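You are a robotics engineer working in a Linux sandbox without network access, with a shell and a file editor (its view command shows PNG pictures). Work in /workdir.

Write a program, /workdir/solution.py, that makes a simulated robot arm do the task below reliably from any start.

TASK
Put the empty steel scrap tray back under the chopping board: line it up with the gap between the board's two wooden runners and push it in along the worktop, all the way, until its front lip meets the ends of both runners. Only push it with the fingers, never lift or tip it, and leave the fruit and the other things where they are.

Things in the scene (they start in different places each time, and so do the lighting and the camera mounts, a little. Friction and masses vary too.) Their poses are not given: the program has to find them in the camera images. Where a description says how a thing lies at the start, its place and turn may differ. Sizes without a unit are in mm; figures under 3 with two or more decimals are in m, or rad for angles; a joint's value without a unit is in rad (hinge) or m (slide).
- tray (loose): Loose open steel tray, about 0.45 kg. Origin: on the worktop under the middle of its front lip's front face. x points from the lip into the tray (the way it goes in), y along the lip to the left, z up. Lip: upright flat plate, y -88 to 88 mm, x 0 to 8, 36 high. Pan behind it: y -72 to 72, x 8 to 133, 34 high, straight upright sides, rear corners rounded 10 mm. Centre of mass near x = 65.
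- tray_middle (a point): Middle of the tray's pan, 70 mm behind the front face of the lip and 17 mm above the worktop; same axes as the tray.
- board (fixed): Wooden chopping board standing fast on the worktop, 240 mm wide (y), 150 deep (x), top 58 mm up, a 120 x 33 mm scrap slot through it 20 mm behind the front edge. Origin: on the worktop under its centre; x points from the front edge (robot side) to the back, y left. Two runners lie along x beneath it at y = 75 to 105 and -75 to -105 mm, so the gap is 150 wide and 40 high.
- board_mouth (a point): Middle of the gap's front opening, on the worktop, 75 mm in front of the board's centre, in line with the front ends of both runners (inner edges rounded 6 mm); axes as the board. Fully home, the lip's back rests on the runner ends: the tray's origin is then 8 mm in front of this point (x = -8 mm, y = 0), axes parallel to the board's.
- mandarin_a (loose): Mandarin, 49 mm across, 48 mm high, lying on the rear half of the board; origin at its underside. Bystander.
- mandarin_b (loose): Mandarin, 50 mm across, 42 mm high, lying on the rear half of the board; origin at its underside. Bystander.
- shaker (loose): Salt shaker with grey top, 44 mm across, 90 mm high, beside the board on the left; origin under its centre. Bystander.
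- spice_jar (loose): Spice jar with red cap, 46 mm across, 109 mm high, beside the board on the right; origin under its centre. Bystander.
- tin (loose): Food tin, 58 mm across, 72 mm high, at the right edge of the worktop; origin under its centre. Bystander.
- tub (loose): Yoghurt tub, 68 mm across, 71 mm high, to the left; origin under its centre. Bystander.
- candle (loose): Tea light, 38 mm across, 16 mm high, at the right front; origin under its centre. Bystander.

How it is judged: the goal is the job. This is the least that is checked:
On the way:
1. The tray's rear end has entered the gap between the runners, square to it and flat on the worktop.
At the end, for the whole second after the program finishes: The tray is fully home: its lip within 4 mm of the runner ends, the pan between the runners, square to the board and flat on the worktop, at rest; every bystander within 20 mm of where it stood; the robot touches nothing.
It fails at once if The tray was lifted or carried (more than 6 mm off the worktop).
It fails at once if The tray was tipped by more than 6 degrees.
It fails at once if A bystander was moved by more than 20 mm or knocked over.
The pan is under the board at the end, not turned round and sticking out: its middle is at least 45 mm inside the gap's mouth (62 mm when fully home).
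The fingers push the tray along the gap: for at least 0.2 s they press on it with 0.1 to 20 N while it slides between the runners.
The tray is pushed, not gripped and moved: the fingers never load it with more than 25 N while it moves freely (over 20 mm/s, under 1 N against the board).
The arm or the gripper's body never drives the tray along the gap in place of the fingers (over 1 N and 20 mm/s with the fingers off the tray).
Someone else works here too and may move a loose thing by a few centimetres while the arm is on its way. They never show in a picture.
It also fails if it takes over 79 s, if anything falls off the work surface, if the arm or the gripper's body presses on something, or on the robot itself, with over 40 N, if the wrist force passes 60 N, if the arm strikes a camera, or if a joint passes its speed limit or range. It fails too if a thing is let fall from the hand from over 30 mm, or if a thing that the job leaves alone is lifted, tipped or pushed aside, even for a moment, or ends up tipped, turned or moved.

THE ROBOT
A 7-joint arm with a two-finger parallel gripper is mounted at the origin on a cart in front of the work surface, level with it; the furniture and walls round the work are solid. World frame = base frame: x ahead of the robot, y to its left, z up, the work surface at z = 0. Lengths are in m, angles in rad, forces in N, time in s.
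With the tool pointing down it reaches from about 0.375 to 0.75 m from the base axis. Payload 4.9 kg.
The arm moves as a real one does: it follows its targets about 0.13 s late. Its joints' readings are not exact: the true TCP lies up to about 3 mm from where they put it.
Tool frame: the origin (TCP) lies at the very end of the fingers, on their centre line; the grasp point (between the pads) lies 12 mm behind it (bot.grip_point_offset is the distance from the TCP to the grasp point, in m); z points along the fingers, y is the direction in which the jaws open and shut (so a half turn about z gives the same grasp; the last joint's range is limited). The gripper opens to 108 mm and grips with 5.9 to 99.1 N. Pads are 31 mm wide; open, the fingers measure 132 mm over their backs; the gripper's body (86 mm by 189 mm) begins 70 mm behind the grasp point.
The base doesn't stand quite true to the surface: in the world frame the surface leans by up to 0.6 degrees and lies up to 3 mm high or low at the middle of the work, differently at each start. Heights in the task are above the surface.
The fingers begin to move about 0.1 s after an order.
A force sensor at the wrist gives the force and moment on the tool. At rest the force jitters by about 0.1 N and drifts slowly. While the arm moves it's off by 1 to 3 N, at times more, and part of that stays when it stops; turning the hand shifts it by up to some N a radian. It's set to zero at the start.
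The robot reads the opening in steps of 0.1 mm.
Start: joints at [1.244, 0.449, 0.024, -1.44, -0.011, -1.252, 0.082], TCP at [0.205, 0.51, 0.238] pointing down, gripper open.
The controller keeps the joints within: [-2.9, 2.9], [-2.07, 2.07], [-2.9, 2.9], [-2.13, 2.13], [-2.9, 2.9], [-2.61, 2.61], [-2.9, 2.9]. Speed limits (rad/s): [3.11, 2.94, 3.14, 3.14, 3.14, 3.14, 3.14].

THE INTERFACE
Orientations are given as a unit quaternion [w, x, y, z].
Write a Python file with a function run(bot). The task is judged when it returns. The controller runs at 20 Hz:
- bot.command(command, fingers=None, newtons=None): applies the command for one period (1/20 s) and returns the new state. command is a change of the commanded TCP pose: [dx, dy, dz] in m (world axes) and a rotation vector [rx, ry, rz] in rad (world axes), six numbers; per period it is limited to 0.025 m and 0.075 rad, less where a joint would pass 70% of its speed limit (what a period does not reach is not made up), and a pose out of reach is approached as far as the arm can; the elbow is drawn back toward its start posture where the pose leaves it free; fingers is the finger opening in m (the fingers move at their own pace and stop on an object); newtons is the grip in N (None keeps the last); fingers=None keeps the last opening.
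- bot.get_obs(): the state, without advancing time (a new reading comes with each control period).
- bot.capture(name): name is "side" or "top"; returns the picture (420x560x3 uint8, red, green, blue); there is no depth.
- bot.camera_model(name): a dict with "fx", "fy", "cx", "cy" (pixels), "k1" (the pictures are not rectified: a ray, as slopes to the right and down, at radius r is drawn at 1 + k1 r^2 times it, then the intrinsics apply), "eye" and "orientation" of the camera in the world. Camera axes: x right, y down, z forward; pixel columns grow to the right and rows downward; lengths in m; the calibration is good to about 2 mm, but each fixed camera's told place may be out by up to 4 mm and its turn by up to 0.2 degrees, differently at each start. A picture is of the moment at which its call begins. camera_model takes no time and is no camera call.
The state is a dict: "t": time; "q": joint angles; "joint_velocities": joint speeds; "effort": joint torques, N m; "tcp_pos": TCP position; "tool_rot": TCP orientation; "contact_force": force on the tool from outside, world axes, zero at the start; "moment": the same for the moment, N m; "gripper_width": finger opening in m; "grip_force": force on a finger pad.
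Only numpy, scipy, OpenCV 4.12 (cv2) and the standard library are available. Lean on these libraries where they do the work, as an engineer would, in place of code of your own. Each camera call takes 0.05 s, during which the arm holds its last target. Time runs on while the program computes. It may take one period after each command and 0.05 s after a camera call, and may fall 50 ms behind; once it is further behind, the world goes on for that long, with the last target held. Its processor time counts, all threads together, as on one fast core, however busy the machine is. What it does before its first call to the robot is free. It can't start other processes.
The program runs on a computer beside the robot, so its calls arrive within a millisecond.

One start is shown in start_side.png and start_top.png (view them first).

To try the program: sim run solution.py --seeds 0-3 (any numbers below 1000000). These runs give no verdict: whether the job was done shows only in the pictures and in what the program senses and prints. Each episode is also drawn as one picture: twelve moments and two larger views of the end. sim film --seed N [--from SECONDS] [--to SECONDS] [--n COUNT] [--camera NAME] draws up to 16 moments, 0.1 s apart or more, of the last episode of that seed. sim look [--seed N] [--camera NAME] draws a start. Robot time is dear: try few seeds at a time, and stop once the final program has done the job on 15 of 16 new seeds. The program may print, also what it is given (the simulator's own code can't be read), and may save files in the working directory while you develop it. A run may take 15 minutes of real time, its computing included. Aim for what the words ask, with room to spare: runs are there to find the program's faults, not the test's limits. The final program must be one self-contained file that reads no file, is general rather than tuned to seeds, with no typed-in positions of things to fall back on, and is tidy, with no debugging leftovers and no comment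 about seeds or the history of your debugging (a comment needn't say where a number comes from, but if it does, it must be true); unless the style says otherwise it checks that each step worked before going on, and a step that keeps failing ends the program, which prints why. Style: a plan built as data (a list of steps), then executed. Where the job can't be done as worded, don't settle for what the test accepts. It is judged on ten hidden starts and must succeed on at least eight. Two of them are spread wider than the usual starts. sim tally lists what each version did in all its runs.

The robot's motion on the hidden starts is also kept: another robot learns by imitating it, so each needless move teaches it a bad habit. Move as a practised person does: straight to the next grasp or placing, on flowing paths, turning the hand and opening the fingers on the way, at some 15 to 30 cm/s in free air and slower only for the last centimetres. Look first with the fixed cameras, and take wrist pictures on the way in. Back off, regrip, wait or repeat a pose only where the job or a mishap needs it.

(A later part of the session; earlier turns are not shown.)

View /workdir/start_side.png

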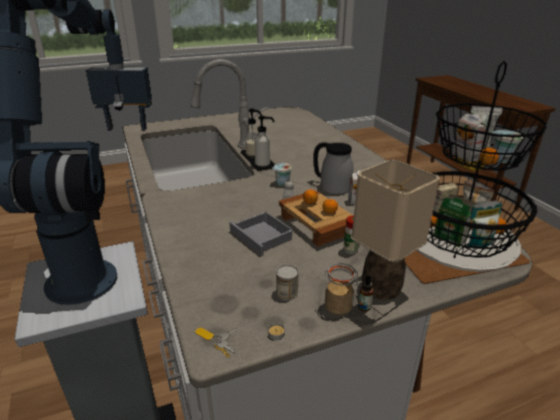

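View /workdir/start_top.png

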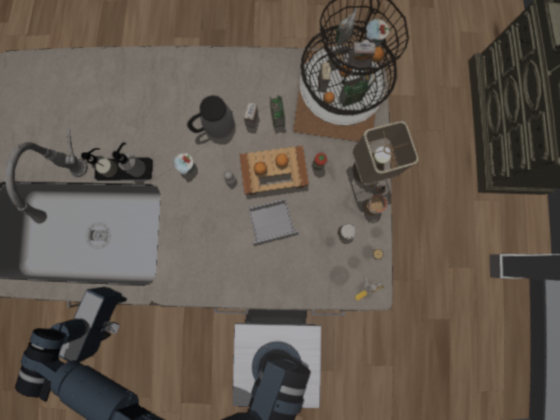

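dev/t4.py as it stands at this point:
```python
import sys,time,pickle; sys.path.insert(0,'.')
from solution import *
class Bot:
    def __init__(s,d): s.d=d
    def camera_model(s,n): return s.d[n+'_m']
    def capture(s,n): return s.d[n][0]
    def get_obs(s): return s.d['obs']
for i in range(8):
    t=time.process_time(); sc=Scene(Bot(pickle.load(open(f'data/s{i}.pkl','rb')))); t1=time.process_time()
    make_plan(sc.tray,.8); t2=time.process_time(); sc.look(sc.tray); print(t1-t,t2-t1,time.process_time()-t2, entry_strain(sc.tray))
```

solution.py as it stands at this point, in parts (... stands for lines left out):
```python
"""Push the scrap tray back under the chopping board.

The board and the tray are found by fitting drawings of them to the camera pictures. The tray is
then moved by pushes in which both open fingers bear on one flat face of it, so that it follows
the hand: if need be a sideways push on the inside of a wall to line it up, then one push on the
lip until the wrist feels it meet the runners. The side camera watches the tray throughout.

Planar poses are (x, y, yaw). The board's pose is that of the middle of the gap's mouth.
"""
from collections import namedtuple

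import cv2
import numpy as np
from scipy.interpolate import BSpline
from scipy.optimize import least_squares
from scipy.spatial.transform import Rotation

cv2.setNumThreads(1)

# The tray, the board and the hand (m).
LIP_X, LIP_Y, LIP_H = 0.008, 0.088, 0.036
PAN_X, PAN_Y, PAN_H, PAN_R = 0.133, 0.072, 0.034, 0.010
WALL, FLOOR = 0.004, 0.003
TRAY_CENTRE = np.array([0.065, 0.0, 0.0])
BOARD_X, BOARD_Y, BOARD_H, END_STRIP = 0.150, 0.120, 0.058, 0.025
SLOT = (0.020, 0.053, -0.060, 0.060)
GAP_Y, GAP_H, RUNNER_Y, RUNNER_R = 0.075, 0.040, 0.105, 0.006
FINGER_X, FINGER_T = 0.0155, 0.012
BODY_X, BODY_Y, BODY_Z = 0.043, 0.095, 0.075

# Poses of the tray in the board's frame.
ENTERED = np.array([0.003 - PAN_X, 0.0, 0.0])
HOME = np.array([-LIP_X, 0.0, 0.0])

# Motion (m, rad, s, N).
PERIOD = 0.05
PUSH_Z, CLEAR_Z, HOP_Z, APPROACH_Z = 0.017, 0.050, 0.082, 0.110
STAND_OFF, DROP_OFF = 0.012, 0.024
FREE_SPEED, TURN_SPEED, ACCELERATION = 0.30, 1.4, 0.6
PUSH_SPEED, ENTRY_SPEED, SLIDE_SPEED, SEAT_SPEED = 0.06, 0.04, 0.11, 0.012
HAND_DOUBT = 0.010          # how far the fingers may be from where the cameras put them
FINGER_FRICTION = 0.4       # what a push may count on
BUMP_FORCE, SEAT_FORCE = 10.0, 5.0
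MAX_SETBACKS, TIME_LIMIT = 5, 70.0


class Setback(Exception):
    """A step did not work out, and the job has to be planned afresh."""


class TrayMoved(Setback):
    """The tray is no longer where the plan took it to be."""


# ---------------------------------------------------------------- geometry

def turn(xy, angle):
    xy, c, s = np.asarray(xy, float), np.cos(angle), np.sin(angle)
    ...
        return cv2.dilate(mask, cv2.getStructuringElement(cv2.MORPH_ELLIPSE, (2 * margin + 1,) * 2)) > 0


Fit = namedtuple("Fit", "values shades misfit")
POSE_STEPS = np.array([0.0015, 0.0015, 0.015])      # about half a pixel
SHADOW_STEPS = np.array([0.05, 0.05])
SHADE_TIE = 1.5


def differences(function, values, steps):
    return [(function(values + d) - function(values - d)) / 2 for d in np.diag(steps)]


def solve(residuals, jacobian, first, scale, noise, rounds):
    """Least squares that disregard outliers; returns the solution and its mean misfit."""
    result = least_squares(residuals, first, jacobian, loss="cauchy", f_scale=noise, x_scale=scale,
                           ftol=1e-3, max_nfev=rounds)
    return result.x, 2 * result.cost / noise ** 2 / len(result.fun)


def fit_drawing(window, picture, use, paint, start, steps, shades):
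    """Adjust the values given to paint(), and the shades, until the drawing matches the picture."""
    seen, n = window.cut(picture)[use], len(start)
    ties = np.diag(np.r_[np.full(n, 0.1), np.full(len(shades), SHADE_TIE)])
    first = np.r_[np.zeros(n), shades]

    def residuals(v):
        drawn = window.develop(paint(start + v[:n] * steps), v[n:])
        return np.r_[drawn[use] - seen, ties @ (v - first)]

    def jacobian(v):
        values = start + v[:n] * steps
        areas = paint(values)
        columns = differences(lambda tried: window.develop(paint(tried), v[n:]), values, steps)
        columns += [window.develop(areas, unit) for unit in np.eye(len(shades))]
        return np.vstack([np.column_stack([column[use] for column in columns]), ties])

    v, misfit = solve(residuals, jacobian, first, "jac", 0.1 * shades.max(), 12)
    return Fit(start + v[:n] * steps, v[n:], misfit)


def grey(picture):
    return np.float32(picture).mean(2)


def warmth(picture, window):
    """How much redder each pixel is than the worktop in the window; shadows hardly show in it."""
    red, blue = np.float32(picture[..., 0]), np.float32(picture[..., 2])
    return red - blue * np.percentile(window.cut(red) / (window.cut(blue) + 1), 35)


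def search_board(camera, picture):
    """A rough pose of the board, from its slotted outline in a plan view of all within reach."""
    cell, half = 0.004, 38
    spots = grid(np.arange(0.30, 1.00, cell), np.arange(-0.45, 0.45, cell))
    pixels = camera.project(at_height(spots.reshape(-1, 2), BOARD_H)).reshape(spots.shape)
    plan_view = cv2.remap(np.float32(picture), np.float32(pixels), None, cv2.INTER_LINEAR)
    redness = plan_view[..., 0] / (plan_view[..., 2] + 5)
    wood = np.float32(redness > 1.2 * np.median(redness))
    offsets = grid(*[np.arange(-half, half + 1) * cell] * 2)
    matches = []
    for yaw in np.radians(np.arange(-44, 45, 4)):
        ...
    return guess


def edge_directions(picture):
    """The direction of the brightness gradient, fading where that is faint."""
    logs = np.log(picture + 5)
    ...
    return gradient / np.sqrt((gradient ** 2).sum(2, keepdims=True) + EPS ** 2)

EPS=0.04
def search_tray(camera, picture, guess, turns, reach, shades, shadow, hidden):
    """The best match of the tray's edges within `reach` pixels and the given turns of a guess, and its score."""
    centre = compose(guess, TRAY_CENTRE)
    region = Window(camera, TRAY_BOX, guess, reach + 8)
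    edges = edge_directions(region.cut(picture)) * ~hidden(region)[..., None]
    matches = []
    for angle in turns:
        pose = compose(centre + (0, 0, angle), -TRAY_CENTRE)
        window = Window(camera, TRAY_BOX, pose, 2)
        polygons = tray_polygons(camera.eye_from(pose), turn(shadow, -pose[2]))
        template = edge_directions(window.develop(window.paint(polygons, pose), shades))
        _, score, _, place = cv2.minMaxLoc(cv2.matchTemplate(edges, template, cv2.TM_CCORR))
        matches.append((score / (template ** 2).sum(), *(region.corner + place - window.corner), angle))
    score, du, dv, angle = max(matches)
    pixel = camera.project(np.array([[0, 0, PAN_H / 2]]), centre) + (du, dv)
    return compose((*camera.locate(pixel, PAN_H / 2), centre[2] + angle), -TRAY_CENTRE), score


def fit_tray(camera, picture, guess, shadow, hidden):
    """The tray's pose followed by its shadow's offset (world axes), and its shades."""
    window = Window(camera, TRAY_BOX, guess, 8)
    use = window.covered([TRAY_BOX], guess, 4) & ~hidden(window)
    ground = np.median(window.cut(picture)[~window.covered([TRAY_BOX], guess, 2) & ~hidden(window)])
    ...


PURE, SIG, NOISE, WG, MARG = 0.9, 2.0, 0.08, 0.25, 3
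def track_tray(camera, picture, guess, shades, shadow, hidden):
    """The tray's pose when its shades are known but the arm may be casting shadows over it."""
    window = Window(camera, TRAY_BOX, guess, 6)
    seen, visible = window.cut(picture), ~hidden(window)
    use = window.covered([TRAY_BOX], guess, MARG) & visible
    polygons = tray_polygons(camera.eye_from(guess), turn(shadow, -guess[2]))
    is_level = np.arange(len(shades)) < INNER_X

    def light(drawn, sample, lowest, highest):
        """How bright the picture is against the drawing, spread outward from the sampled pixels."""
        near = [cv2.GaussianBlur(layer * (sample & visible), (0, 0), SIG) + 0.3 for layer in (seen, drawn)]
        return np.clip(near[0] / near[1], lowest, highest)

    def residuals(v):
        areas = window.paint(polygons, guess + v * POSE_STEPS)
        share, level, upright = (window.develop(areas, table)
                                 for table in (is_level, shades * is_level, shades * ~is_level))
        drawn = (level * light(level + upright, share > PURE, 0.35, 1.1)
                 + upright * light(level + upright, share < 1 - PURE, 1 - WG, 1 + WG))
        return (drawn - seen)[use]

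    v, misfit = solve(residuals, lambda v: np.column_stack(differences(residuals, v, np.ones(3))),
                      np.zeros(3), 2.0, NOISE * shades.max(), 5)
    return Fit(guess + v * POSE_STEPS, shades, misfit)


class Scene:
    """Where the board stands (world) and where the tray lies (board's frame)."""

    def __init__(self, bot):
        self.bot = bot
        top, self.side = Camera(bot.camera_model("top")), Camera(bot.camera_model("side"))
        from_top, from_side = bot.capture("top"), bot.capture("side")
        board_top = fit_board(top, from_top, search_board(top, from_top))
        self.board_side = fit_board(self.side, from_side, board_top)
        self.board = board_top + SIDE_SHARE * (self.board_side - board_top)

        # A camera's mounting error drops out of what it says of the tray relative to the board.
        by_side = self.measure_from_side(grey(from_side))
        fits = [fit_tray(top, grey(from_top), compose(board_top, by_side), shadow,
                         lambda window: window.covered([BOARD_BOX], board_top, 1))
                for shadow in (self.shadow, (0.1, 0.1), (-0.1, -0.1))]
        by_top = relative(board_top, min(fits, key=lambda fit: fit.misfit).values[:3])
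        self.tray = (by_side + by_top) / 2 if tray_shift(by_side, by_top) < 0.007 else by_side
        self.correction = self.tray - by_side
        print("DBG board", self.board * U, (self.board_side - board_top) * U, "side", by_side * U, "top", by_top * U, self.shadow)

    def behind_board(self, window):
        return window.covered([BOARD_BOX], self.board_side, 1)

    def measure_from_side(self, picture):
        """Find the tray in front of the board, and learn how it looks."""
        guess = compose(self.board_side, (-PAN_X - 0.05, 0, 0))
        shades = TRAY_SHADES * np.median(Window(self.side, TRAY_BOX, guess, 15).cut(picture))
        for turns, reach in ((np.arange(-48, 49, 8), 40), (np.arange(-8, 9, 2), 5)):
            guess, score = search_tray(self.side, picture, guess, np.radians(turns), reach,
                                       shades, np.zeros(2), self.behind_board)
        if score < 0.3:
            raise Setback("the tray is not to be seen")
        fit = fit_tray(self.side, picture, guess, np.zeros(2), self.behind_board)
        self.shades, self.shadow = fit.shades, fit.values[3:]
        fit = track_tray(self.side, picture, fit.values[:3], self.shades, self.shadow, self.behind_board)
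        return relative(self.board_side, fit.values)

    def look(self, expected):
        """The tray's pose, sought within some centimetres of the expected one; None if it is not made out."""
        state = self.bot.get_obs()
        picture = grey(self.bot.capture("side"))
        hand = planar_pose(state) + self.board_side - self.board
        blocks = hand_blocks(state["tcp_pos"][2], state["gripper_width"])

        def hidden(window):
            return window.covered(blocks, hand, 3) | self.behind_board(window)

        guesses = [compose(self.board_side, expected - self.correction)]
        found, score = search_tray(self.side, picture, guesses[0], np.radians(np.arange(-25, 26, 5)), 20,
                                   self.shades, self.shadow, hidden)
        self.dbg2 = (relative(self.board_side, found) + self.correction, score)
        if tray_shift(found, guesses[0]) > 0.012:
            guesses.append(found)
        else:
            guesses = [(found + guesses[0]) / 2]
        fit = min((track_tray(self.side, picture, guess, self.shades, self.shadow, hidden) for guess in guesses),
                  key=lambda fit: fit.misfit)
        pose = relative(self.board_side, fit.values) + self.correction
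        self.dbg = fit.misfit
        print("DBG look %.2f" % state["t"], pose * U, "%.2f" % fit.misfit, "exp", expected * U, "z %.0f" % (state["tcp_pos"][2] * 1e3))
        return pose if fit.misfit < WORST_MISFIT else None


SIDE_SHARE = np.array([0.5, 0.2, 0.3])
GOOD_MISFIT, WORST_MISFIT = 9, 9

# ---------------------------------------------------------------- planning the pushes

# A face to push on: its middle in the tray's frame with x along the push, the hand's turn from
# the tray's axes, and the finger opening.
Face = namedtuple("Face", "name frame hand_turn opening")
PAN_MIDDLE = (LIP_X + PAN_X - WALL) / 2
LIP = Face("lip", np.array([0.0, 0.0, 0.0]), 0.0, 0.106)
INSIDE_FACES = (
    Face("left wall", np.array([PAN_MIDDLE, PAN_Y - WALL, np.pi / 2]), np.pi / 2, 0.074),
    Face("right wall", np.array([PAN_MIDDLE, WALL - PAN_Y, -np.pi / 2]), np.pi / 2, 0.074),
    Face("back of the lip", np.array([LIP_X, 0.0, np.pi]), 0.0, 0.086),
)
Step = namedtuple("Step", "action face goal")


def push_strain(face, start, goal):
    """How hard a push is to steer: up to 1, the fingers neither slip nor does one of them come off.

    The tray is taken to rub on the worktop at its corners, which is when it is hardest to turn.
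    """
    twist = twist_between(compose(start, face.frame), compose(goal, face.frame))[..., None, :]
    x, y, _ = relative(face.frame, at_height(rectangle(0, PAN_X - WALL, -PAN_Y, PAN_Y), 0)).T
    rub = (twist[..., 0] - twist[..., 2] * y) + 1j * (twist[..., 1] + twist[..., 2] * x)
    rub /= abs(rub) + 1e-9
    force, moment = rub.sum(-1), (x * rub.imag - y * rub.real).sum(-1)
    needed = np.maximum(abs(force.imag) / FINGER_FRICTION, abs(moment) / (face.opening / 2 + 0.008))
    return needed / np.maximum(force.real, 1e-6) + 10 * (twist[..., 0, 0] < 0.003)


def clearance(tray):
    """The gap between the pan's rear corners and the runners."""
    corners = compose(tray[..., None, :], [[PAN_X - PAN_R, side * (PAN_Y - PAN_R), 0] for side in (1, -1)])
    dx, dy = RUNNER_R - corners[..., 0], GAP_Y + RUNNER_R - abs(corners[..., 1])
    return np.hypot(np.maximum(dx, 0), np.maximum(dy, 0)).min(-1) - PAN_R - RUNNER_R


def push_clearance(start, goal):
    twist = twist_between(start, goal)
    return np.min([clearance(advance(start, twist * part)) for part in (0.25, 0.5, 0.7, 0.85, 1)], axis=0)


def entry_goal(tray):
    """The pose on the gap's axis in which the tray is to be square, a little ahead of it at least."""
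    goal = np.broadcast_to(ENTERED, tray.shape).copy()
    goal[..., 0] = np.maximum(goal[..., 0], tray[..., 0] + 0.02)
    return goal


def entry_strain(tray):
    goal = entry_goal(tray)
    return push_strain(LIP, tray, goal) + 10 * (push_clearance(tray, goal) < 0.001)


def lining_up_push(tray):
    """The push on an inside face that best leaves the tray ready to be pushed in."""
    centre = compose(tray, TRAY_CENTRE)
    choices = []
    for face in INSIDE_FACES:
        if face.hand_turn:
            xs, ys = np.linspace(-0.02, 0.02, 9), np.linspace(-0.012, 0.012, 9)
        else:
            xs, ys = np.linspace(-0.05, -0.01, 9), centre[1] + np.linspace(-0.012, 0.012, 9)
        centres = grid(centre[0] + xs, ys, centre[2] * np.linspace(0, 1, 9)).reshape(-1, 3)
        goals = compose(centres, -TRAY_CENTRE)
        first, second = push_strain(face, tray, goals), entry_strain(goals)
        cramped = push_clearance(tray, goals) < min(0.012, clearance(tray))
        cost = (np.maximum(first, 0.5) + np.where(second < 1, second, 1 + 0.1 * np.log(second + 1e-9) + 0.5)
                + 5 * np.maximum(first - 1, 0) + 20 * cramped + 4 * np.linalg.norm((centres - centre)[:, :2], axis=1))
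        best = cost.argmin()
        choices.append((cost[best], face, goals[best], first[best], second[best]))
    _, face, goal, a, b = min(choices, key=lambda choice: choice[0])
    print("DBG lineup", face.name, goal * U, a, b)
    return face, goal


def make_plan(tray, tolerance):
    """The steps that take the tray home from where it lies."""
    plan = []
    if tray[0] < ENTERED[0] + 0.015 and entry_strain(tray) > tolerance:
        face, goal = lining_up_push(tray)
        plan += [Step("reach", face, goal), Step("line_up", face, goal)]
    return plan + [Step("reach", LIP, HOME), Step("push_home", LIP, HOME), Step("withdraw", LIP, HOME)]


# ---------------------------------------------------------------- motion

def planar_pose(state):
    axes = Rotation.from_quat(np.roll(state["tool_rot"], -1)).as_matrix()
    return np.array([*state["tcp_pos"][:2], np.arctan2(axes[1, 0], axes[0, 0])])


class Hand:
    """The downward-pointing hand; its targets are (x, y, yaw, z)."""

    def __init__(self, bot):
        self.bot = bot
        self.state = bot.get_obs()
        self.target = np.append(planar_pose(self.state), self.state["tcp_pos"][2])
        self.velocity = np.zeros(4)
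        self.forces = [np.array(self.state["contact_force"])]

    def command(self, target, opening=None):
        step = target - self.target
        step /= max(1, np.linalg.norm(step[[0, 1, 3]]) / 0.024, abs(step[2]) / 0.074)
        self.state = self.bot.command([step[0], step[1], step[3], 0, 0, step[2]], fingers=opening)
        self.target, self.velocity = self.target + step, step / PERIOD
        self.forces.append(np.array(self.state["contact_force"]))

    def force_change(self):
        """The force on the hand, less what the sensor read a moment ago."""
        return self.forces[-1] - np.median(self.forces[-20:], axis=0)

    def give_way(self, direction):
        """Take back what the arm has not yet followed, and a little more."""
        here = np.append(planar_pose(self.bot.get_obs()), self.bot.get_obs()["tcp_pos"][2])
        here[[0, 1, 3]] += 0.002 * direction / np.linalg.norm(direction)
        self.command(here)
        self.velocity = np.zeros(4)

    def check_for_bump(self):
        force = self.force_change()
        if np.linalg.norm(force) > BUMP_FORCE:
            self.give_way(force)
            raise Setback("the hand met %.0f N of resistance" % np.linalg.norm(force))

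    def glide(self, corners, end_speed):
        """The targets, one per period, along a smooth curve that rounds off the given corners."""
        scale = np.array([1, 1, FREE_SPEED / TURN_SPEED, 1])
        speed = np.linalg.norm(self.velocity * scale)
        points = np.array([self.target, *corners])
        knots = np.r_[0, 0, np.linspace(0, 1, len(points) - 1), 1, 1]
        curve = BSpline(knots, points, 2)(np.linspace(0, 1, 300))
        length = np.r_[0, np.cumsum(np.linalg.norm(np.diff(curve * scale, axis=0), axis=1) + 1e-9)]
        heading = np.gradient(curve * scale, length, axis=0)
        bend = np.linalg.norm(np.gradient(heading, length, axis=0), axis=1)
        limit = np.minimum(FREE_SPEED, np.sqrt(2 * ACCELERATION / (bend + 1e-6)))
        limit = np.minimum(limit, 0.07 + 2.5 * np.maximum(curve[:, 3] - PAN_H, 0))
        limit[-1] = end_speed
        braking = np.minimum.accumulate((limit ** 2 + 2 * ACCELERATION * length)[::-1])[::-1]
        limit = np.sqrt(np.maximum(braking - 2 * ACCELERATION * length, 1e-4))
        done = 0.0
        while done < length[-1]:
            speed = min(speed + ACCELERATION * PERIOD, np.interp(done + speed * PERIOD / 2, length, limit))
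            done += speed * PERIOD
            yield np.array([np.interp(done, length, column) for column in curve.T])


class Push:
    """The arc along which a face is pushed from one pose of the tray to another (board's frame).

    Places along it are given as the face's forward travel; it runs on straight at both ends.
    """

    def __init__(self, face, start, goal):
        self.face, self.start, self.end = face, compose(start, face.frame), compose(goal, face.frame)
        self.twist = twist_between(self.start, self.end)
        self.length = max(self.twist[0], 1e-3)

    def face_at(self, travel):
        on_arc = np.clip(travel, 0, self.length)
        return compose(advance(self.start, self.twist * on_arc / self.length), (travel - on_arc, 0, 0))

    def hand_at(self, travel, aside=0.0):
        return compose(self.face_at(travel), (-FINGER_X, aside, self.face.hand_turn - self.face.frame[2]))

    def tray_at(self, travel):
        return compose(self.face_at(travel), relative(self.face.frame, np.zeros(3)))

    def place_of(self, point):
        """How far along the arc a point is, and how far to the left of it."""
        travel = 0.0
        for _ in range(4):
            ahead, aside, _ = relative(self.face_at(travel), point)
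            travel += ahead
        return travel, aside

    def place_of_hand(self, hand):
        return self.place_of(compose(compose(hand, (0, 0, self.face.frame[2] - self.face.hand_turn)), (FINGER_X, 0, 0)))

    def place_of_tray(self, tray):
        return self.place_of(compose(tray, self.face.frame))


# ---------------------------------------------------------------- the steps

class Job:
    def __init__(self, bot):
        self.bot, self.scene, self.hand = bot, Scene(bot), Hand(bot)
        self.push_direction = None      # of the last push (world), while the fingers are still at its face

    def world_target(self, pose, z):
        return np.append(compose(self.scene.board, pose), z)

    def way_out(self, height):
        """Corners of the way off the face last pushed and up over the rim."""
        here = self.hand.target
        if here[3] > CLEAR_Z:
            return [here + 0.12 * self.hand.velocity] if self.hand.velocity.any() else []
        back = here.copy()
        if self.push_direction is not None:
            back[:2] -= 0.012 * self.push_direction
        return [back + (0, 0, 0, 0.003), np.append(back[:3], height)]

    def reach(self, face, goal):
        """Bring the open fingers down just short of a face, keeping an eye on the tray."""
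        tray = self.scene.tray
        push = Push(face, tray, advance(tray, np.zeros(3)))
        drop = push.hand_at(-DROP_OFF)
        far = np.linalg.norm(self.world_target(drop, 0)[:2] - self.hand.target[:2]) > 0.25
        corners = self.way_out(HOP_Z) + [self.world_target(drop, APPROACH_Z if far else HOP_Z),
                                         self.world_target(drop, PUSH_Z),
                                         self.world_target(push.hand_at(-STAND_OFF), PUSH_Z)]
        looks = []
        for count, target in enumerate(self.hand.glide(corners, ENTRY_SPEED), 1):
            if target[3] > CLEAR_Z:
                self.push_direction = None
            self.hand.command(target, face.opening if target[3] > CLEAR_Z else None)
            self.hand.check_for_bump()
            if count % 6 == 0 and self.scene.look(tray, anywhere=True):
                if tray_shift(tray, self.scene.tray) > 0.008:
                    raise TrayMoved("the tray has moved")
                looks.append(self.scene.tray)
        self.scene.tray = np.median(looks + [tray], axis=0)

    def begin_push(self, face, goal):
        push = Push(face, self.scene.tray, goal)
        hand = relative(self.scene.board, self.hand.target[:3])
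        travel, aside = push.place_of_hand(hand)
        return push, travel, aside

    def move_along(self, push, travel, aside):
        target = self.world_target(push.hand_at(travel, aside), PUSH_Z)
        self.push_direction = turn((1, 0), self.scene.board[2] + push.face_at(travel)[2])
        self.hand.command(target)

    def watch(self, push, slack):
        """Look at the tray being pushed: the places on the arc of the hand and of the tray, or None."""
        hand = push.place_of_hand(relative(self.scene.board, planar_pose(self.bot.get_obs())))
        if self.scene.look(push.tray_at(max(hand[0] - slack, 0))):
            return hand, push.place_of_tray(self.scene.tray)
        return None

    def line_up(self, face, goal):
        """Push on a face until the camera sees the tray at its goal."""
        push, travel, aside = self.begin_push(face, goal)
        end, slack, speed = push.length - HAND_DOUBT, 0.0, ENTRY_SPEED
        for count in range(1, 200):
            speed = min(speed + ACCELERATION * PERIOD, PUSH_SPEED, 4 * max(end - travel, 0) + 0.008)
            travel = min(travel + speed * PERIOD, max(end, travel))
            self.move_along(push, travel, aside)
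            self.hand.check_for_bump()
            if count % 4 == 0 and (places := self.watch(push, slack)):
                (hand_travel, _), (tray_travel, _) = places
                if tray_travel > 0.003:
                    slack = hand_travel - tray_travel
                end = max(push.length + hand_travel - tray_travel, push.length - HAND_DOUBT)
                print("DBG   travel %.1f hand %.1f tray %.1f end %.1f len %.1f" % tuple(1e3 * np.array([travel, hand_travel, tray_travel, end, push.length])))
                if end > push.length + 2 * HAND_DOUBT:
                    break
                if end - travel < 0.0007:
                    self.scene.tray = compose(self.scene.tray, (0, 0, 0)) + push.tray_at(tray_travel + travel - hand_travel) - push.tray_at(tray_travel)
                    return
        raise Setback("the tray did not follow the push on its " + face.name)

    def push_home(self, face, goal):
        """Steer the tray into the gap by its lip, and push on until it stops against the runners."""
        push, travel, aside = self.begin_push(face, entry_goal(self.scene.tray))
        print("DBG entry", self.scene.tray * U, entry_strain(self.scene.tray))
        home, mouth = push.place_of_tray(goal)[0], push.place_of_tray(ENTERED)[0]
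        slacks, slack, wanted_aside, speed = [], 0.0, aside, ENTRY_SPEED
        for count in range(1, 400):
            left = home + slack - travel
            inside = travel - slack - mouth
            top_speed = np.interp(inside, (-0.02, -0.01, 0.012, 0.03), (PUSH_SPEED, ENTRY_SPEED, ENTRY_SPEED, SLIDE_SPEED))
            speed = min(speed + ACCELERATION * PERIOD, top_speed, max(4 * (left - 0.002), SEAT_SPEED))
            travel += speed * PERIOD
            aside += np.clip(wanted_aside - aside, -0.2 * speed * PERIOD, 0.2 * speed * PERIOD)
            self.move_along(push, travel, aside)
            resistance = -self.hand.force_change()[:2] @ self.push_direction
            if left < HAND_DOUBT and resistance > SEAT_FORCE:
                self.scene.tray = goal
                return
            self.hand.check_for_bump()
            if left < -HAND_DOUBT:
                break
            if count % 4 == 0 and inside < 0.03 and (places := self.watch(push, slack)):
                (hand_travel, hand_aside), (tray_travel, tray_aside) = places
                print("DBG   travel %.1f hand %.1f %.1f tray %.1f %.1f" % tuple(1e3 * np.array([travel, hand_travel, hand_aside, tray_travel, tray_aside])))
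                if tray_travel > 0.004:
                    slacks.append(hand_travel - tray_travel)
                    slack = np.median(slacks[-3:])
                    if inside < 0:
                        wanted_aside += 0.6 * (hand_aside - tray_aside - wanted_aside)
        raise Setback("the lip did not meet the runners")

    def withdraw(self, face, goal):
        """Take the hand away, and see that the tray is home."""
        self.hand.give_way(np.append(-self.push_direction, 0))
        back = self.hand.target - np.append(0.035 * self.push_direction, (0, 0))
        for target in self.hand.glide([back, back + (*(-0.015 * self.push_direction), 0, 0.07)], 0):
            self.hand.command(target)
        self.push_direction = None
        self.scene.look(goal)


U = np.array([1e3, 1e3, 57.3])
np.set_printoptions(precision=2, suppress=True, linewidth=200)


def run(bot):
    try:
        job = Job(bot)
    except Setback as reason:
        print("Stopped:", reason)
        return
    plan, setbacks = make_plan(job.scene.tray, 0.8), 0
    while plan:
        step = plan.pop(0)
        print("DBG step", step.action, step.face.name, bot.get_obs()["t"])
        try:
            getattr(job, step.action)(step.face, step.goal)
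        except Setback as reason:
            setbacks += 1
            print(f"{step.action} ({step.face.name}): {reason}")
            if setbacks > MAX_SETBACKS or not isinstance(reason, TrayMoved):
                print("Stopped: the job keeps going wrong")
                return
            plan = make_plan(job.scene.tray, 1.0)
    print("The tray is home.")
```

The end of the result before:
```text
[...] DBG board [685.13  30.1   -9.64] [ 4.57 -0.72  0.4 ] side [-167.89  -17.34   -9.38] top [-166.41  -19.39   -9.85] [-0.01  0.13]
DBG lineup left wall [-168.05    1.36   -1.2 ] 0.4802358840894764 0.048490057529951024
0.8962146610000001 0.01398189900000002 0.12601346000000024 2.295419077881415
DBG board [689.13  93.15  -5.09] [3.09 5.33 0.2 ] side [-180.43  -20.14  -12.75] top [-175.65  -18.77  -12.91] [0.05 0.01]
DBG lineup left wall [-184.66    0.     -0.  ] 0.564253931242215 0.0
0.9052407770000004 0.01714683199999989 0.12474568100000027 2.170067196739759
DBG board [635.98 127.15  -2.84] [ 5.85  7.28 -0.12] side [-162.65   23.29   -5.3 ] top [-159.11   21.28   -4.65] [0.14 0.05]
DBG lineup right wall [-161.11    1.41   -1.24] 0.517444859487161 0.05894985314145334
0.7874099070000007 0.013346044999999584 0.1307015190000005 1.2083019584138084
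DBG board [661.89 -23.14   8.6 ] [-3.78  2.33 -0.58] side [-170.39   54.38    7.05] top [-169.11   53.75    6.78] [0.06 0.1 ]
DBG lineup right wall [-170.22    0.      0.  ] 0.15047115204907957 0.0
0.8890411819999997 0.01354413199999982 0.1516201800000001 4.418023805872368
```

```bash
cd /workdir; python3 - <<'E'
s=open('solution.py').read()
geo=s[s.index('# ---------------------------------------------------------------- geometry'):s.index('Fit = namedtuple')]
head='''"""Push the scrap tray back under the chopping board.

The board and the tray are found by fitting drawings of them to the camera pictures. The tray is
then moved by pushes in which both open fingers bear on one flat face of it, so that it follows
the hand along an arc: if need be a sideways push on the inside of a wall to line it up, then one
push on the lip until the wrist feels it meet the runners. The side camera checks on the tray on
the way to each push and at the end.

Planar poses are (x, y, yaw). The board's frame has its origin in the middle of the gap's mouth.
"""
from collections import namedtuple

import cv2
import numpy as np
from scipy.interpolate import BSpline
from scipy.optimize import least_squares
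from scipy.spatial.transform import Rotation

cv2.setNumThreads(1)

# The tray, the board and the hand (m).
LIP_X, LIP_Y, LIP_H = 0.008, 0.088, 0.036
PAN_X, PAN_Y, PAN_H, PAN_R = 0.133, 0.072, 0.034, 0.010
WALL, FLOOR = 0.004, 0.003
TRAY_CENTRE = np.array([0.065, 0.0, 0.0])
BOARD_X, BOARD_Y, BOARD_H, END_STRIP = 0.150, 0.120, 0.058, 0.025
SLOT = (0.020, 0.053, -0.060, 0.060)
GAP_Y, GAP_H, RUNNER_Y, RUNNER_R = 0.075, 0.040, 0.105, 0.006
FINGER_X, FINGER_T = 0.0155, 0.012
BODY_X, BODY_Y, BODY_Z = 0.043, 0.095, 0.075
NEAREST_UPRIGHT, WRIST_Z = 0.385, 0.33      # nearer to the base than this, the hand has to lean

# Poses of the tray in the board's frame.
ENTERED = np.array([0.003 - PAN_X, 0.0, 0.0])
HOME = np.array([-LIP_X, 0.0, 0.0])

# Motion (m, rad, s, N).
PERIOD = 0.05
PUSH_Z, CLEAR_Z, HOP_Z, APPROACH_Z = 0.017, 0.046, 0.082, 0.110
DROP_OFF, STAND_OFF = 0.024, 0.012          # gap to a face: coming down, and as the push begins
FREE_SPEED, TURN_SPEED, ACCELERATION = 0.28, 1.45, 0.9
PUSH_SPEED, CAREFUL_SPEED, SLIDE_SPEED, SEAT_SPEED = 0.07, 0.04, 0.09, 0.018
HAND_DOUBT = 0.012                          # how far the fingers may be from where the cameras put them
FINGER_FRICTION = 0.5                       # what a push may count on
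BUMP_FORCE, SEAT_FORCE, RUB_FORCE = 10.0, 6.0, 3.0

# The strain of a push (see push_strain) that is accepted at first, in a new plan, and once under way.
EASY_STRAIN, FAIR_STRAIN, WORST_STRAIN = 0.7, 1.0, 1.4
MAX_SETBACKS, TIME_LIMIT = 7, 65.0


class Setback(Exception):
    """A step did not work out, and the job has to be planned afresh."""


'''
vis='''Fit = namedtuple("Fit", "values shades misfit")
POSE_STEPS = np.array([0.0015, 0.0015, 0.015])      # each moves an edge by about half a pixel
SHADOW_STEPS = np.array([0.05, 0.05])
WORST_MISFIT = 0.5
SIDE_SHARE = np.array([0.5, 0.2, 0.3])              # the side camera's say in the board's place


def grey(picture):
    return np.float32(picture).mean(2)


def warmth(picture, window):
    """How much redder each pixel is than the worktop in the window; shadows hardly show in it."""
    red, blue = np.float32(picture[..., 0]), np.float32(picture[..., 2])
    return red - blue * np.percentile(window.cut(red) / (window.cut(blue) + 1), 35)


def edge_directions(picture):
    """The direction of the brightness gradient, fading where that is faint."""
    gradient = np.gradient(np.log(cv2.GaussianBlur(picture, (3, 3), 0.6) + 5))
    strength = np.sqrt(gradient[0] ** 2 + gradient[1] ** 2 + 0.04 ** 2)
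    return [part / strength for part in gradient]


def differences(function, values, steps):
    return [(function(values + d) - function(values - d)) / 2 for d in np.diag(steps)]


def solve(residuals, jacobian, first, scale, noise, rounds):
    """Least squares that disregard outliers; returns the solution and its mean misfit."""
    result = least_squares(residuals, first, jacobian, loss="cauchy", f_scale=noise, x_scale=scale,
                           ftol=1e-3, max_nfev=rounds)
    return result.x, 2 * result.cost / noise ** 2 / len(result.fun)


def fit_drawing(window, picture, use, paint, start, steps, shades):
    """Adjust the values given to paint(), and the shades, until the drawing matches the picture."""
    seen, n = window.cut(picture)[use], len(start)
    first = np.r_[np.zeros(n), shades]
    ties = np.diag(np.r_[np.full(n, 0.1), np.full(len(shades), 1.5)])   # hold what hardly shows

    def residuals(v):
        drawn = window.develop(paint(start + v[:n] * steps), v[n:])
        return np.r_[drawn[use] - seen, ties @ (v - first)]

    def jacobian(v):
        values = start + v[:n] * steps
        areas = paint(values)
        columns = differences(lambda tried: window.develop(paint(tried), v[n:]), values, steps)
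        columns += [window.develop(areas, unit) for unit in np.eye(len(shades))]
        return np.vstack([np.column_stack([column[use] for column in columns]), ties])

    v, misfit = solve(residuals, jacobian, first, "jac", 0.1 * shades.max(), 12)
    return Fit(start + v[:n] * steps, v[n:], misfit)


'''+s[s.index('def search_board'):s.index('def edge_directions')]+'''def search_tray(camera, picture, guess, turns, reach, shades, shadow, hidden):
    """The best match of the tray's edges within `reach` pixels and the given turns (degrees) of a guess."""
    centre = compose(guess, TRAY_CENTRE)
    region = Window(camera, TRAY_BOX, guess, np.add(reach, 6))
    visible = ~hidden(region)
    edges = [part * visible for part in edge_directions(region.cut(picture))]
    matches = []
    for angle in np.radians(turns):
        pose = compose(centre + (0, 0, angle), -TRAY_CENTRE)
        window = Window(camera, TRAY_BOX, pose, 2)
        polygons = tray_polygons(camera.eye_from(pose), turn(shadow, -pose[2]))
        template = edge_directions(window.develop(window.paint(polygons, pose), shades))
        agreement = sum(cv2.matchTemplate(*pair, cv2.TM_CCORR) for pair in zip(edges, template))
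        _, score, _, place = cv2.minMaxLoc(agreement)
        matches.append((score / np.square(template).sum(), *(region.corner + place - window.corner), angle))
    _, du, dv, angle = max(matches)
    pixel = camera.project(np.array([[0, 0, PAN_H / 2]]), centre) + (du, dv)
    return compose((*camera.locate(pixel, PAN_H / 2), centre[2] + angle), -TRAY_CENTRE)


'''+s[s.index('def fit_tray'):s.index('PURE, SIG')]+'''def track_tray(camera, picture, guess, shades, shadow, hidden):
    """The tray's pose when its shades are known but the arm may be casting shadows over it."""
    window = Window(camera, TRAY_BOX, guess, 6)
    seen, visible = window.cut(picture), ~hidden(window)
    use = window.covered([TRAY_BOX], guess, 3) & visible
    if use.sum() < 100:
        return Fit(guess, shades, np.inf)
    polygons = tray_polygons(camera.eye_from(guess), turn(shadow, -guess[2]))
    is_level = np.arange(len(shades)) < INNER_X

    def light(drawn, sample, lowest, highest):
        """How bright the picture is against the drawing, spread outward from the sampled pixels."""
        near = [cv2.GaussianBlur(layer * (sample & visible), (13, 13), 2.0) + 0.3 for layer in (seen, drawn)]
        return np.clip(near[0] / near[1], lowest, highest)

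    def residuals(v):
        areas = window.paint(polygons, guess + v * POSE_STEPS)
        share, level, upright = (window.develop(areas, table)
                                 for table in (is_level, shades * is_level, shades * ~is_level))
        drawn = (level * light(level + upright, share > 0.9, 0.35, 1.1)
                 + upright * light(level + upright, share < 0.1, 0.75, 1.25))
        return (drawn - seen)[use]

    v, misfit = solve(residuals, lambda v: np.column_stack(differences(residuals, v, np.ones(3))),
                      np.zeros(3), 2.0, 0.08 * shades.max(), 6)
    return Fit(guess + v * POSE_STEPS, shades, misfit)


class Scene:
    """Where the board stands (world) and where the tray lies (board's frame)."""

    def __init__(self, bot):
        self.bot = bot
        top, self.side = Camera(bot.camera_model("top")), Camera(bot.camera_model("side"))
        from_top, from_side = bot.capture("top"), bot.capture("side")
        board_top = fit_board(top, from_top, search_board(top, from_top))
        self.board_side = fit_board(self.side, from_side, board_top)
        self.board = board_top + SIDE_SHARE * (self.board_side - board_top)

        # A camera's mounting error drops out of what it says of the tray relative to the board.
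        by_side = self.find_tray(grey(from_side))
        fits = [fit_tray(top, grey(from_top), compose(board_top, by_side), shadow,
                         lambda window: window.covered([BOARD_BOX], board_top, 1))
                for shadow in (self.shadow, (0.1, 0.1), (-0.1, -0.1))]
        by_top = relative(board_top, min(fits, key=lambda fit: fit.misfit).values[:3])
        self.tray = (by_side + by_top) / 2 if tray_shift(by_side, by_top) < 0.007 else by_side
        self.side_correction = self.tray - by_side
        print("DBG board", self.board * U, (self.board_side - board_top) * U, "side", by_side * U, "top", by_top * U, self.shadow)

    def behind_board(self, window):
        return window.covered([BOARD_BOX], self.board_side, 1)

    def find_tray(self, picture):
        """Find the tray in front of the board with the side camera, and learn how it looks."""
        guess = compose(self.board_side, (-PAN_X - 0.05, 0, 0))
        for turns, reach in ((range(-48, 49, 8), 35), (range(-8, 9, 2), 3)):
            guess = search_tray(self.side, picture, guess, turns, reach,
                                100 * TRAY_SHADES, np.zeros(2), self.behind_board)
        fit = fit_tray(self.side, picture, guess, np.zeros(2), self.behind_board)
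        self.shades, self.shadow = fit.shades, fit.values[3:]
        fit = track_tray(self.side, picture, fit.values[:3], self.shades, self.shadow, self.behind_board)
        if fit.misfit > WORST_MISFIT:
            raise Setback("the tray is not to be seen in front of the board")
        return relative(self.board_side, fit.values)

    def look(self, expected):
        """The tray's pose, sought within some centimetres of the expected one; None if not made out."""
        state = self.bot.get_obs()
        picture = grey(self.bot.capture("side"))
        hand = planar_pose(state) + self.board_side - self.board
        blocks = hand_blocks(state["tcp_pos"][2], state["gripper_width"])

        def hidden(window):
            return window.covered(blocks, hand, 3) | self.behind_board(window)

        guesses = [compose(self.board_side, expected - self.side_correction)]
        if not in_gap(expected):
            found = search_tray(self.side, picture, guesses[0], range(-24, 25, 6), (16, 10),
                                self.shades, self.shadow, hidden)
            if 0.008 < tray_shift(found, guesses[0]) < 0.11:
                guesses.append(found)
        fit = min((track_tray(self.side, picture, guess, self.shades, self.shadow, hidden) for guess in guesses),
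                  key=lambda fit: fit.misfit)
        pose = relative(self.board_side, fit.values) + self.side_correction
        print("DBG look %.2f" % state["t"], pose * U, "%.2f" % fit.misfit, "exp", expected * U, "z %.0f" % (state["tcp_pos"][2] * 1e3), len(guesses))
        return pose if fit.misfit < WORST_MISFIT else None


'''
rest='''# ---------------------------------------------------------------- planning the pushes

# A face to push on: its middle in the tray's frame with x along the push, the hand's turn from
# the tray's axes, and the finger opening. On the side walls the fingers keep to the straight part,
# out of the rounded rear corners.
Face = namedtuple("Face", "name frame hand_turn opening")
WALL_MIDDLE = (LIP_X + PAN_X - 2 * PAN_R) / 2
LIP = Face("lip", np.array([0.0, 0.0, 0.0]), 0.0, 0.106)
LIP_BACK = Face("back of the lip", np.array([LIP_X, 0.0, np.pi]), 0.0, 0.084)
LEFT_WALL = Face("left wall", np.array([WALL_MIDDLE, PAN_Y - WALL, np.pi / 2]), np.pi / 2, 0.060)
RIGHT_WALL = Face("right wall", np.array([WALL_MIDDLE, WALL - PAN_Y, -np.pi / 2]), np.pi / 2, 0.060)

# A step of the plan: the method of Job that does it, the face it concerns, and the tray's goal.
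Step = namedtuple("Step", "action face goal")
IMPOSSIBLE = 10.0


def push_strain(face, start, goal):
    """How hard a push is to steer: up to 1, the fingers do not slip and neither of them comes off.

    The tray is taken to rub on the worktop at its corners, which is when it is hardest to turn.
    """
    twist = twist_between(compose(start, face.frame), compose(goal, face.frame))[..., None, :]
    x, y, _ = relative(face.frame, at_height(rectangle(0, PAN_X - WALL, -PAN_Y, PAN_Y), 0)).T
    rub = (twist[..., 0] - twist[..., 2] * y) + 1j * (twist[..., 1] + twist[..., 2] * x)
    rub /= abs(rub) + 1e-9
    force, moment = rub.sum(-1), (x * rub.imag - y * rub.real).sum(-1)
    needed = np.maximum(abs(force.imag) / FINGER_FRICTION, abs(moment) / (face.opening / 2 + 0.008))
    return np.where(twist[..., 0, 0] > 0.004, needed / np.maximum(force.real, 0.1), IMPOSSIBLE)


def clearance(tray):
    """The gap between the pan's rear corners and the runners."""
    corners = compose(tray[..., None, :], [[PAN_X - PAN_R, side * (PAN_Y - PAN_R), 0] for side in (1, -1)])
    dx, dy = RUNNER_R - corners[..., 0], GAP_Y + RUNNER_R - abs(corners[..., 1])
    return np.hypot(np.maximum(dx, 0), np.maximum(dy, 0)).min(-1) - PAN_R - RUNNER_R


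def push_clearance(start, goal):
    twist = twist_between(start, goal)
    return np.min([clearance(advance(start, twist * part)) for part in (0.25, 0.5, 0.7, 0.85, 1)], axis=0)


def in_gap(tray):
    return tray[0] > ENTERED[0] + 0.015 and abs(tray[1]) < 0.015 and abs(tray[2]) < 0.12


def entry_goal(tray):
    """The pose on the gap's axis in which the tray is to be square: at the mouth, or a little ahead."""
    goal = np.zeros(tray.shape)
    goal[..., 0] = np.maximum(ENTERED[0], tray[..., 0] + 0.02)
    return goal


def entry_strain(tray):
    goal = entry_goal(tray)
    return push_strain(LIP, tray, goal) + IMPOSSIBLE * (push_clearance(tray, goal) < 0)


def lining_up_push(tray):
    """The push on an inside face, and its goal, that best leave the tray ready to be pushed in."""
    x, y, yaw = centre = compose(tray, TRAY_CENTRE)
    near, yaws = np.linspace(-0.012, 0.012, 9), np.linspace(0, yaw, 9)
    onto_axis = grid(x + np.linspace(-0.025, 0.025, 11), near, yaws).reshape(-1, 3)
    drawn_back = grid(x - np.linspace(0.01, 0.05, 5), y + near, yaws).reshape(-1, 3)
    choices = []
    for face, centres in ((LEFT_WALL, onto_axis), (RIGHT_WALL, onto_axis), (LIP_BACK, drawn_back)):
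        goals = compose(centres, -TRAY_CENTRE)
        now, later = push_strain(face, tray, goals), entry_strain(goals)
        room = push_clearance(tray, goals)
        cost = (np.maximum(now, 0.5) + 10 * np.maximum(now - 0.9, 0)
                + np.where(later < EASY_STRAIN, later, 2 + 0.2 * np.log1p(later) + 2 * abs(goals[:, 2]))
                + 500 * np.maximum(min(0.012, clearance(tray)) - room, 0)
                + 8 * np.maximum(0.03 - clearance(goals), 0)
                + 4 * np.linalg.norm((centres - centre)[:, :2], axis=1))
        choices.append((cost.min(), face, goals[cost.argmin()]))
    return min(choices, key=lambda choice: choice[0])[1:]


def make_plan(tray, strain_limit):
    """The steps that take the tray home from where it lies."""
    plan = []
    while not in_gap(tray) and entry_strain(tray) > strain_limit and len(plan) < 6:
        face, tray = lining_up_push(tray)
        plan += [Step("reach", face, tray), Step("line_up", face, tray)]
    return plan + [Step("reach", LIP, HOME), Step("push_home", LIP, HOME), Step("withdraw", LIP, HOME)]


class Arc:
    """The way along which a face is pushed from one pose of the tray to another (board's frame).

    Places on it are given as the face's forward travel; it runs on straight at both ends.
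    """

    def __init__(self, face, start, goal):
        self.face, self.start = face, compose(start, face.frame)
        self.twist = twist_between(self.start, compose(goal, face.frame))
        self.length = max(self.twist[0], 0.001)

    def face_at(self, travel):
        on_arc = np.clip(travel, 0, self.length)
        return compose(advance(self.start, self.twist * on_arc / self.length), (travel - on_arc, 0, 0))

    def hand_at(self, travel, aside=0.0):
        return compose(self.face_at(travel), (-FINGER_X, aside, self.face.hand_turn - self.face.frame[2]))

    def tray_at(self, travel):
        return compose(self.face_at(travel), relative(self.face.frame, np.zeros(3)))

    def travel_to(self, tray):
        """The travel at which the tray has a given pose on the straight beyond the arc."""
        return self.length + relative(self.face_at(self.length), compose(tray, self.face.frame))[0]


# ---------------------------------------------------------------- motion

def planar_pose(state):
    axes = Rotation.from_quat(np.roll(state["tool_rot"], -1)).as_matrix()
    return np.array([*state["tcp_pos"][:2], np.arctan2(axes[1, 0], axes[0, 0])])


def hand_attitude(target):
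    """Fingers down and turned to the target's yaw; close to the base they lean toward it."""
    x, y, yaw, _ = target
    radius = np.hypot(x, y)
    lean = max(NEAREST_UPRIGHT - radius, 0) / WRIST_Z
    return Rotation.from_rotvec(np.array([-y, x, 0]) * lean / radius) * Rotation.from_euler("xz", (np.pi, yaw))


class Hand:
    """Moves the hand to targets (x, y, yaw, z) in the world, and keeps track of what it feels."""

    def __init__(self, bot):
        self.bot = bot
        self.states = [bot.get_obs()]
        self.target, self.velocity = self.pose(), np.zeros(4)

    def pose(self):
        state = self.bot.get_obs()
        return np.append(planar_pose(state), state["tcp_pos"][2])

    def command(self, target, opening=None):
        step = target - self.target
        step /= max(1, np.linalg.norm(step[[0, 1, 3]]) / 0.024, abs(step[2]) / 0.073)
        rotation = hand_attitude(self.target + step) * hand_attitude(self.target).inv()
        self.states.append(self.bot.command([*step[[0, 1, 3]], *rotation.as_rotvec()], fingers=opening))
        self.target, self.velocity = self.target + step, step / PERIOD

    def usual_force(self):
        return np.median([state["contact_force"] for state in self.states[-20:]], axis=0)

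    def force(self):
        return np.array(self.states[-1]["contact_force"])

    def speed(self):
        before, now = self.states[-2:]
        return np.linalg.norm(np.subtract(now["tcp_pos"], before["tcp_pos"])) / (now["t"] - before["t"])

    def give_way(self, direction):
        """Take back what the arm has not yet followed, and ease off in a direction."""
        here = self.pose()
        here[[0, 1, 3]] += 0.002 * direction / np.linalg.norm(direction)
        self.command(here)
        self.velocity = np.zeros(4)

    def check_for_bump(self):
        force = self.force() - self.usual_force()
        if np.linalg.norm(force) > BUMP_FORCE:
            self.give_way(force)
            raise Setback(f"the hand met {np.linalg.norm(force):.0f} N of resistance")

    def glide(self, corners, end_speed):
        """Yield (target, way left), one per period, along a smooth curve that rounds off the corners."""
        scale = np.array([1, 1, FREE_SPEED / TURN_SPEED, 1])
        points = np.array([self.target, *corners])
        knots = np.r_[0, 0, np.linspace(0, 1, len(points) - 1), 1, 1]
        curve = BSpline(knots, points, 2)(np.linspace(0, 1, 300))
        way = np.r_[0, np.cumsum(np.linalg.norm(np.diff(curve * scale, axis=0), axis=1) + 1e-9)]
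        bend = np.linalg.norm(np.gradient(np.gradient(curve * scale, way, axis=0), way, axis=0), axis=1)
        limit = np.minimum(FREE_SPEED, np.sqrt(2 * ACCELERATION / (bend + 1e-6)))
        coming_down = np.gradient(curve[:, 3]) < 0
        limit[coming_down] = np.minimum(limit, 0.08 + 4 * np.maximum(curve[:, 3] - PAN_H, 0))[coming_down]
        limit[-1] = end_speed
        braking = np.minimum.accumulate((limit ** 2 + 2 * ACCELERATION * way)[::-1])[::-1]
        limit = np.sqrt(np.maximum(braking - 2 * ACCELERATION * way, 1e-4))
        done, speed = 0.0, np.linalg.norm(self.velocity * scale)
        while done < way[-1]:
            speed = min(speed + ACCELERATION * PERIOD, np.interp(done + speed * PERIOD / 2, way, limit))
            done += speed * PERIOD
            yield np.array([np.interp(done, way, column) for column in curve.T]), way[-1] - done


# ---------------------------------------------------------------- the steps

class Job:
    """The actions that the plan's steps name. Each raises Setback if it did not work."""

    def __init__(self, bot):
        self.scene, self.hand = Scene(bot), Hand(bot)
        self.push_direction = np.zeros(2)       # in the world, while the fingers are at a face

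    def world_target(self, pose, z=PUSH_Z):
        return np.append(compose(self.scene.board, pose), z)

    def way_out(self):
        """The first corners of a move: on in the present direction, or off the face and over the rim."""
        here = self.hand.target
        if here[3] > CLEAR_Z + 0.01:
            onward = here + 0.1 * self.hand.velocity
            return [np.append(onward[:3], max(onward[3], CLEAR_Z + 0.01))] if self.hand.velocity.any() else []
        back = here[:3] - np.append(STAND_OFF * self.push_direction, 0)
        return [np.append(back, here[3] + 0.003), np.append(back, max(HOP_Z, here[3] + 0.02))]

    def check_push(self, face, goal):
        tray = self.scene.tray
        if face is LIP:
            strain = 0 if in_gap(tray) else entry_strain(tray)
        else:
            strain = push_strain(face, tray, goal)
        if strain > WORST_STRAIN:
            raise Setback("the tray does not lie right for this push")

    def reach(self, face, goal):
        """Bring the open fingers down just short of a face, checking on the tray on the way."""
        aimed_at = self.scene.tray
        arc = Arc(face, aimed_at, aimed_at)
        drop, end = (self.world_target(arc.hand_at(-gap)) for gap in (DROP_OFF, STAND_OFF))
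        above = np.append(drop[:3], np.clip(self.hand.target[3], HOP_Z, APPROACH_Z))
        looks_due = [0.26, 0.14, 0.065] + ([0.03, 0.012] if face is LIP else [])       # at this much way left
        seen = []
        for target, left in self.hand.glide(self.way_out() + [above, drop, end], CAREFUL_SPEED):
            clear = self.hand.pose()[3] > CLEAR_Z
            self.hand.command(target, face.opening if clear else None)
            if clear:
                self.push_direction = np.zeros(2)
            self.hand.check_for_bump()
            if not looks_due or left > looks_due[0]:
                continue
            looks_due = [due for due in looks_due if due < left]
            tray = self.scene.look(aimed_at)
            if tray is None:
                continue
            if tray_shift(tray, aimed_at) > (0.008 if target[3] > CLEAR_Z else 0.016):
                self.scene.tray = tray
                raise Setback("the tray is not where it was expected")
            seen.append(tray)
        if not seen and not in_gap(aimed_at):
            raise Setback("the tray cannot be made out")
        if face is LIP and seen:
            self.scene.tray = np.mean(seen[-2:], axis=0)
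        else:
            self.scene.tray = np.median(seen + [aimed_at], axis=0)
        self.check_push(face, goal)

    def follow(self, arc, speed_at, aside_rate=lambda: 0.0):
        """Push along an arc from where the hand is, yielding the travel after each period."""
        hand = relative(self.scene.board, self.hand.target[:3])
        travel, aside, _ = relative(arc.start, hand) + (FINGER_X, 0, 0)
        lag = self.hand.target - self.world_target(arc.hand_at(travel, aside))
        speed = CAREFUL_SPEED
        while True:
            speed = min(speed + ACCELERATION * PERIOD / 3, speed_at(travel))
            travel, aside, lag = travel + speed * PERIOD, aside + aside_rate() * PERIOD, 0.6 * lag
            self.push_direction = turn((1, 0), self.scene.board[2] + arc.face_at(travel)[2])
            self.hand.command(self.world_target(arc.hand_at(travel, aside)) + lag)
            self.scene.tray = arc.tray_at(max(travel - speed * ARM_DELAY, 0))
            yield travel

    def line_up(self, face, goal):
        """Push on an inside face as far as the goal; the next reach sees where the tray has got to."""
        arc = Arc(face, self.scene.tray, goal)
        for travel in self.follow(arc, lambda travel: min(PUSH_SPEED, 5 * (arc.length - travel) + 0.012)):
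            self.hand.check_for_bump()
            if travel >= arc.length:
                break
        self.scene.tray = goal

    def push_home(self, face, goal):
        """Steer the tray into the gap by its lip, and push on until it stops against the runners."""
        arc = Arc(face, self.scene.tray, entry_goal(self.scene.tray))
        mouth, home = arc.travel_to(ENTERED), arc.travel_to(goal)
        unloaded = self.hand.usual_force()
        print("DBG entry", self.scene.tray * U, entry_strain(self.scene.tray))

        def speed_at(travel):
            cruise = np.interp(travel - mouth, (-0.02, -0.01, 0.012, 0.03),
                               (PUSH_SPEED, CAREFUL_SPEED, CAREFUL_SPEED, SLIDE_SPEED))
            return min(cruise, max(4 * (home - travel - 0.004), SEAT_SPEED))

        def aside_rate():
            """Give way to a runner that presses the tray sideways."""
            force = (self.hand.force() - unloaded)[:2] @ turn(self.push_direction, np.pi / 2)
            return np.clip(0.003 * (force - np.clip(force, -RUB_FORCE, RUB_FORCE)), -0.01, 0.01)

        for travel in self.follow(arc, speed_at, aside_rate):
            resistance = (self.hand.usual_force() - self.hand.force())[:2] @ self.push_direction
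            if travel > home - HAND_DOUBT and resistance > SEAT_FORCE and self.hand.speed() < SEAT_SPEED / 2:
                self.hand.give_way(np.append(-self.push_direction, 0))
                self.scene.tray = goal
                print("DBG seated", relative(self.scene.board, self.hand.pose()[:3]) * U + (23.5, 0, 0))
                return
            self.hand.check_for_bump()
            if travel > home + 1.5 * HAND_DOUBT:
                raise Setback("the lip did not meet the runners")

    def withdraw(self, face, goal):
        """Take the hand away, and see that the tray is home."""
        back = self.hand.target - (*(0.03 * self.push_direction), 0, 0)
        for target, _ in self.hand.glide([back, back + (*(-0.02 * self.push_direction), 0, 0.07)], 0):
            self.hand.command(target)
        self.hand.velocity = np.zeros(4)
        tray = self.scene.look(goal)
        if tray is not None and tray[0] < goal[0] - 0.006:
            self.scene.tray = tray
            raise Setback("the tray is short of home")


U = np.array([1e3, 1e3, 57.3])  # DBG
np.set_printoptions(precision=2, suppress=True, linewidth=200)  # DBG
def run(bot):
    try:
        job = Job(bot)
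    except Setback as reason:
        print(f"Stopped: {reason}.")
        return
    plan, setbacks = make_plan(job.scene.tray, EASY_STRAIN), 0
    while plan:
        step = plan.pop(0)
        print("DBG step", step.action, step.face.name, step.goal * U, bot.get_obs()["t"])
        try:
            getattr(job, step.action)(step.face, step.goal)
        except Setback as reason:
            setbacks += 1
            if setbacks > MAX_SETBACKS or bot.get_obs()["t"] > TIME_LIMIT:
                print(f"Stopped at {step.action} ({step.face.name}) after {setbacks} setbacks: {reason}.")
                return
            print(f"Planning afresh at {step.action} ({step.face.name}): {reason}.")
            plan = make_plan(job.scene.tray, FAIR_STRAIN)
    print("The tray is home.")
'''
head=head.replace("PERIOD = 0.05","PERIOD, ARM_DELAY = 0.05, 0.13")
open('solution.py','w').write(head+geo+vis+rest)
E
cat > dev/t7.py <<'E'
import sys; sys.path.insert(0,'.')
from solution import *
from collections import Counter
rng=np.random.default_rng(0)
for name,yr,tr,xr in(('usual',.065,15,(-.118,-.092)),('wide',.11,30,(-.15,-.075))):
    C=Counter();n=0;bad=0;W=[]
    while n<300:
        t=compose([rng.uniform(*xr),rng.uniform(-yr,yr),np.radians(rng.uniform(-tr,tr))],-TRAY_CENTRE)
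        if clearance(t)<.002 or compose(t,[[.133,.065,0],[.133,-.065,0]])[:,0].max()>0: continue
        n+=1; p=make_plan(t,EASY_STRAIN); C[tuple(s.face.name for s in p if s.action=='line_up')]+=1
        q=t;w=0
        for s in p:
            if s.action=='line_up': w=max(w,push_strain(s.face,q,s.goal)); q=s.goal
        W.append((w,entry_strain(q)))
        if w>1 or entry_strain(q)>.7: print(t*U,[(s.face.name,s.goal*U) for s in p if s.action=='line_up'],w,entry_strain(q))
    print(name,C,np.percentile(W,[50,90,100],axis=0))
E
OPENBLAS_NUM_THREADS=1 python3 dev/t7.py;OPENBLAS_NUM_THREADS=1 python3 dev/t4.py
```

```text
usual Counter({('right wall',): 124, ('left wall',): 98, (): 63, ('back of the lip',): 15}) [[0.31 0.  ]
 [0.5  0.48]
 [0.63 0.7 ]]
wide Counter({('left wall',): 116, ('right wall',): 106, (): 44, ('back of the lip',): 34}) [[0.34 0.  ]
 [0.52 0.45]
 [0.79 0.69]]
DBG board [697.68  37.73  -4.25] [-4.06  1.09  0.17] side [-168.45  -23.77   10.74] top [-167.53  -25.45   11.52] [ 0.05 -0.19]
DBG look 0.00 [-167.99  -24.61   11.13] 0.06 exp [-167.99  -24.61   11.13] z 238 1
0.6805859839999999 0.0009525999999999701 0.098438362 0.4021321341194289
DBG board [618.81 173.41  10.36] [  6.06 -15.31   0.21] side [-173.08   -4.84   -3.04] top [-171.88   -6.85   -2.73] [-0.11  0.04]
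DBG look 0.00 [-172.48   -5.85   -2.89] 0.14 exp [-172.48   -5.85   -2.89] z 238 1
0.6311584479999999 0.000757846000000173 0.09490648099999999 0.48087839415907097
DBG board [644.08 -32.63  -9.51] [-0.47  5.76  0.28] side [-168.55   35.18  -12.97] top [-167.49   35.76  -12.71] [-0.02 -0.47]
DBG look 0.00 [-168.02   35.47  -12.84] 0.08 exp [-168.02   35.47  -12.84] z 238 1
0.6977920430000002 0.0007100410000000501 0.08678450199999999 0.7756246893351615
DBG board [651.87  11.42   1.87] [-1.88 -6.42  0.06] side [-175.87  -10.85   -9.72] top [-176.19  -13.01   -9.86] [0.07 0.11]
DBG look 0.00 [-176.    -11.82   -9.78] 0.16 exp [-176.03  -11.93   -9.79] z 238 1
0.619069825 0.013948320999999986 0.1005310370000001 1.2024921325235969
DBG board [685.13  30.1   -9.64] [ 4.57 -0.72  0.4 ] side [-167.88  -17.32   -9.36] top [-164.15  -15.59   -9.62] [-0.01  0.13]
DBG look 0.00 [-166.01  -16.45   -9.49] 0.10 exp [-166.01  -16.45   -9.49] z 238 1
0.6470793750000001 0.013676227999999568 0.08887289700000078 1.7601384693112319
DBG board [689.13  93.15  -5.09] [3.09 5.33 0.2 ] side [-180.43  -20.14  -12.75] top [-175.65  -18.77  -12.91] [0.05 0.01]
DBG look 0.00 [-178.04  -19.45  -12.83] 0.12 exp [-178.04  -19.45  -12.83] z 238 1
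0.6381879530000001 0.014217172999999583 0.08590085899999966 1.7360537573918073
DBG board [635.98 127.15  -2.84] [ 5.85  7.28 -0.12] side [-162.59   23.17   -5.3 ] top [-159.4    21.58   -4.56] [0.14 0.05]
DBG look 0.00 [-161.     22.37   -4.93] 0.14 exp [-161.     22.37   -4.93] z 238 1
0.6288587030000006 0.014008773999999669 0.09159360000000039 0.9726862571163716
DBG board [661.89 -23.14   8.6 ] [-3.78  2.33 -0.58] side [-170.39   54.38    7.05] top [-169.11   53.75    6.78] [0.06 0.1 ]
DBG look 0.00 [-169.75   54.07    6.92] 0.08 exp [-169.75   54.06    6.92] z 238 1
0.6517572899999999 0.012983013000000376 0.10393673599999964 3.534418832562221
```

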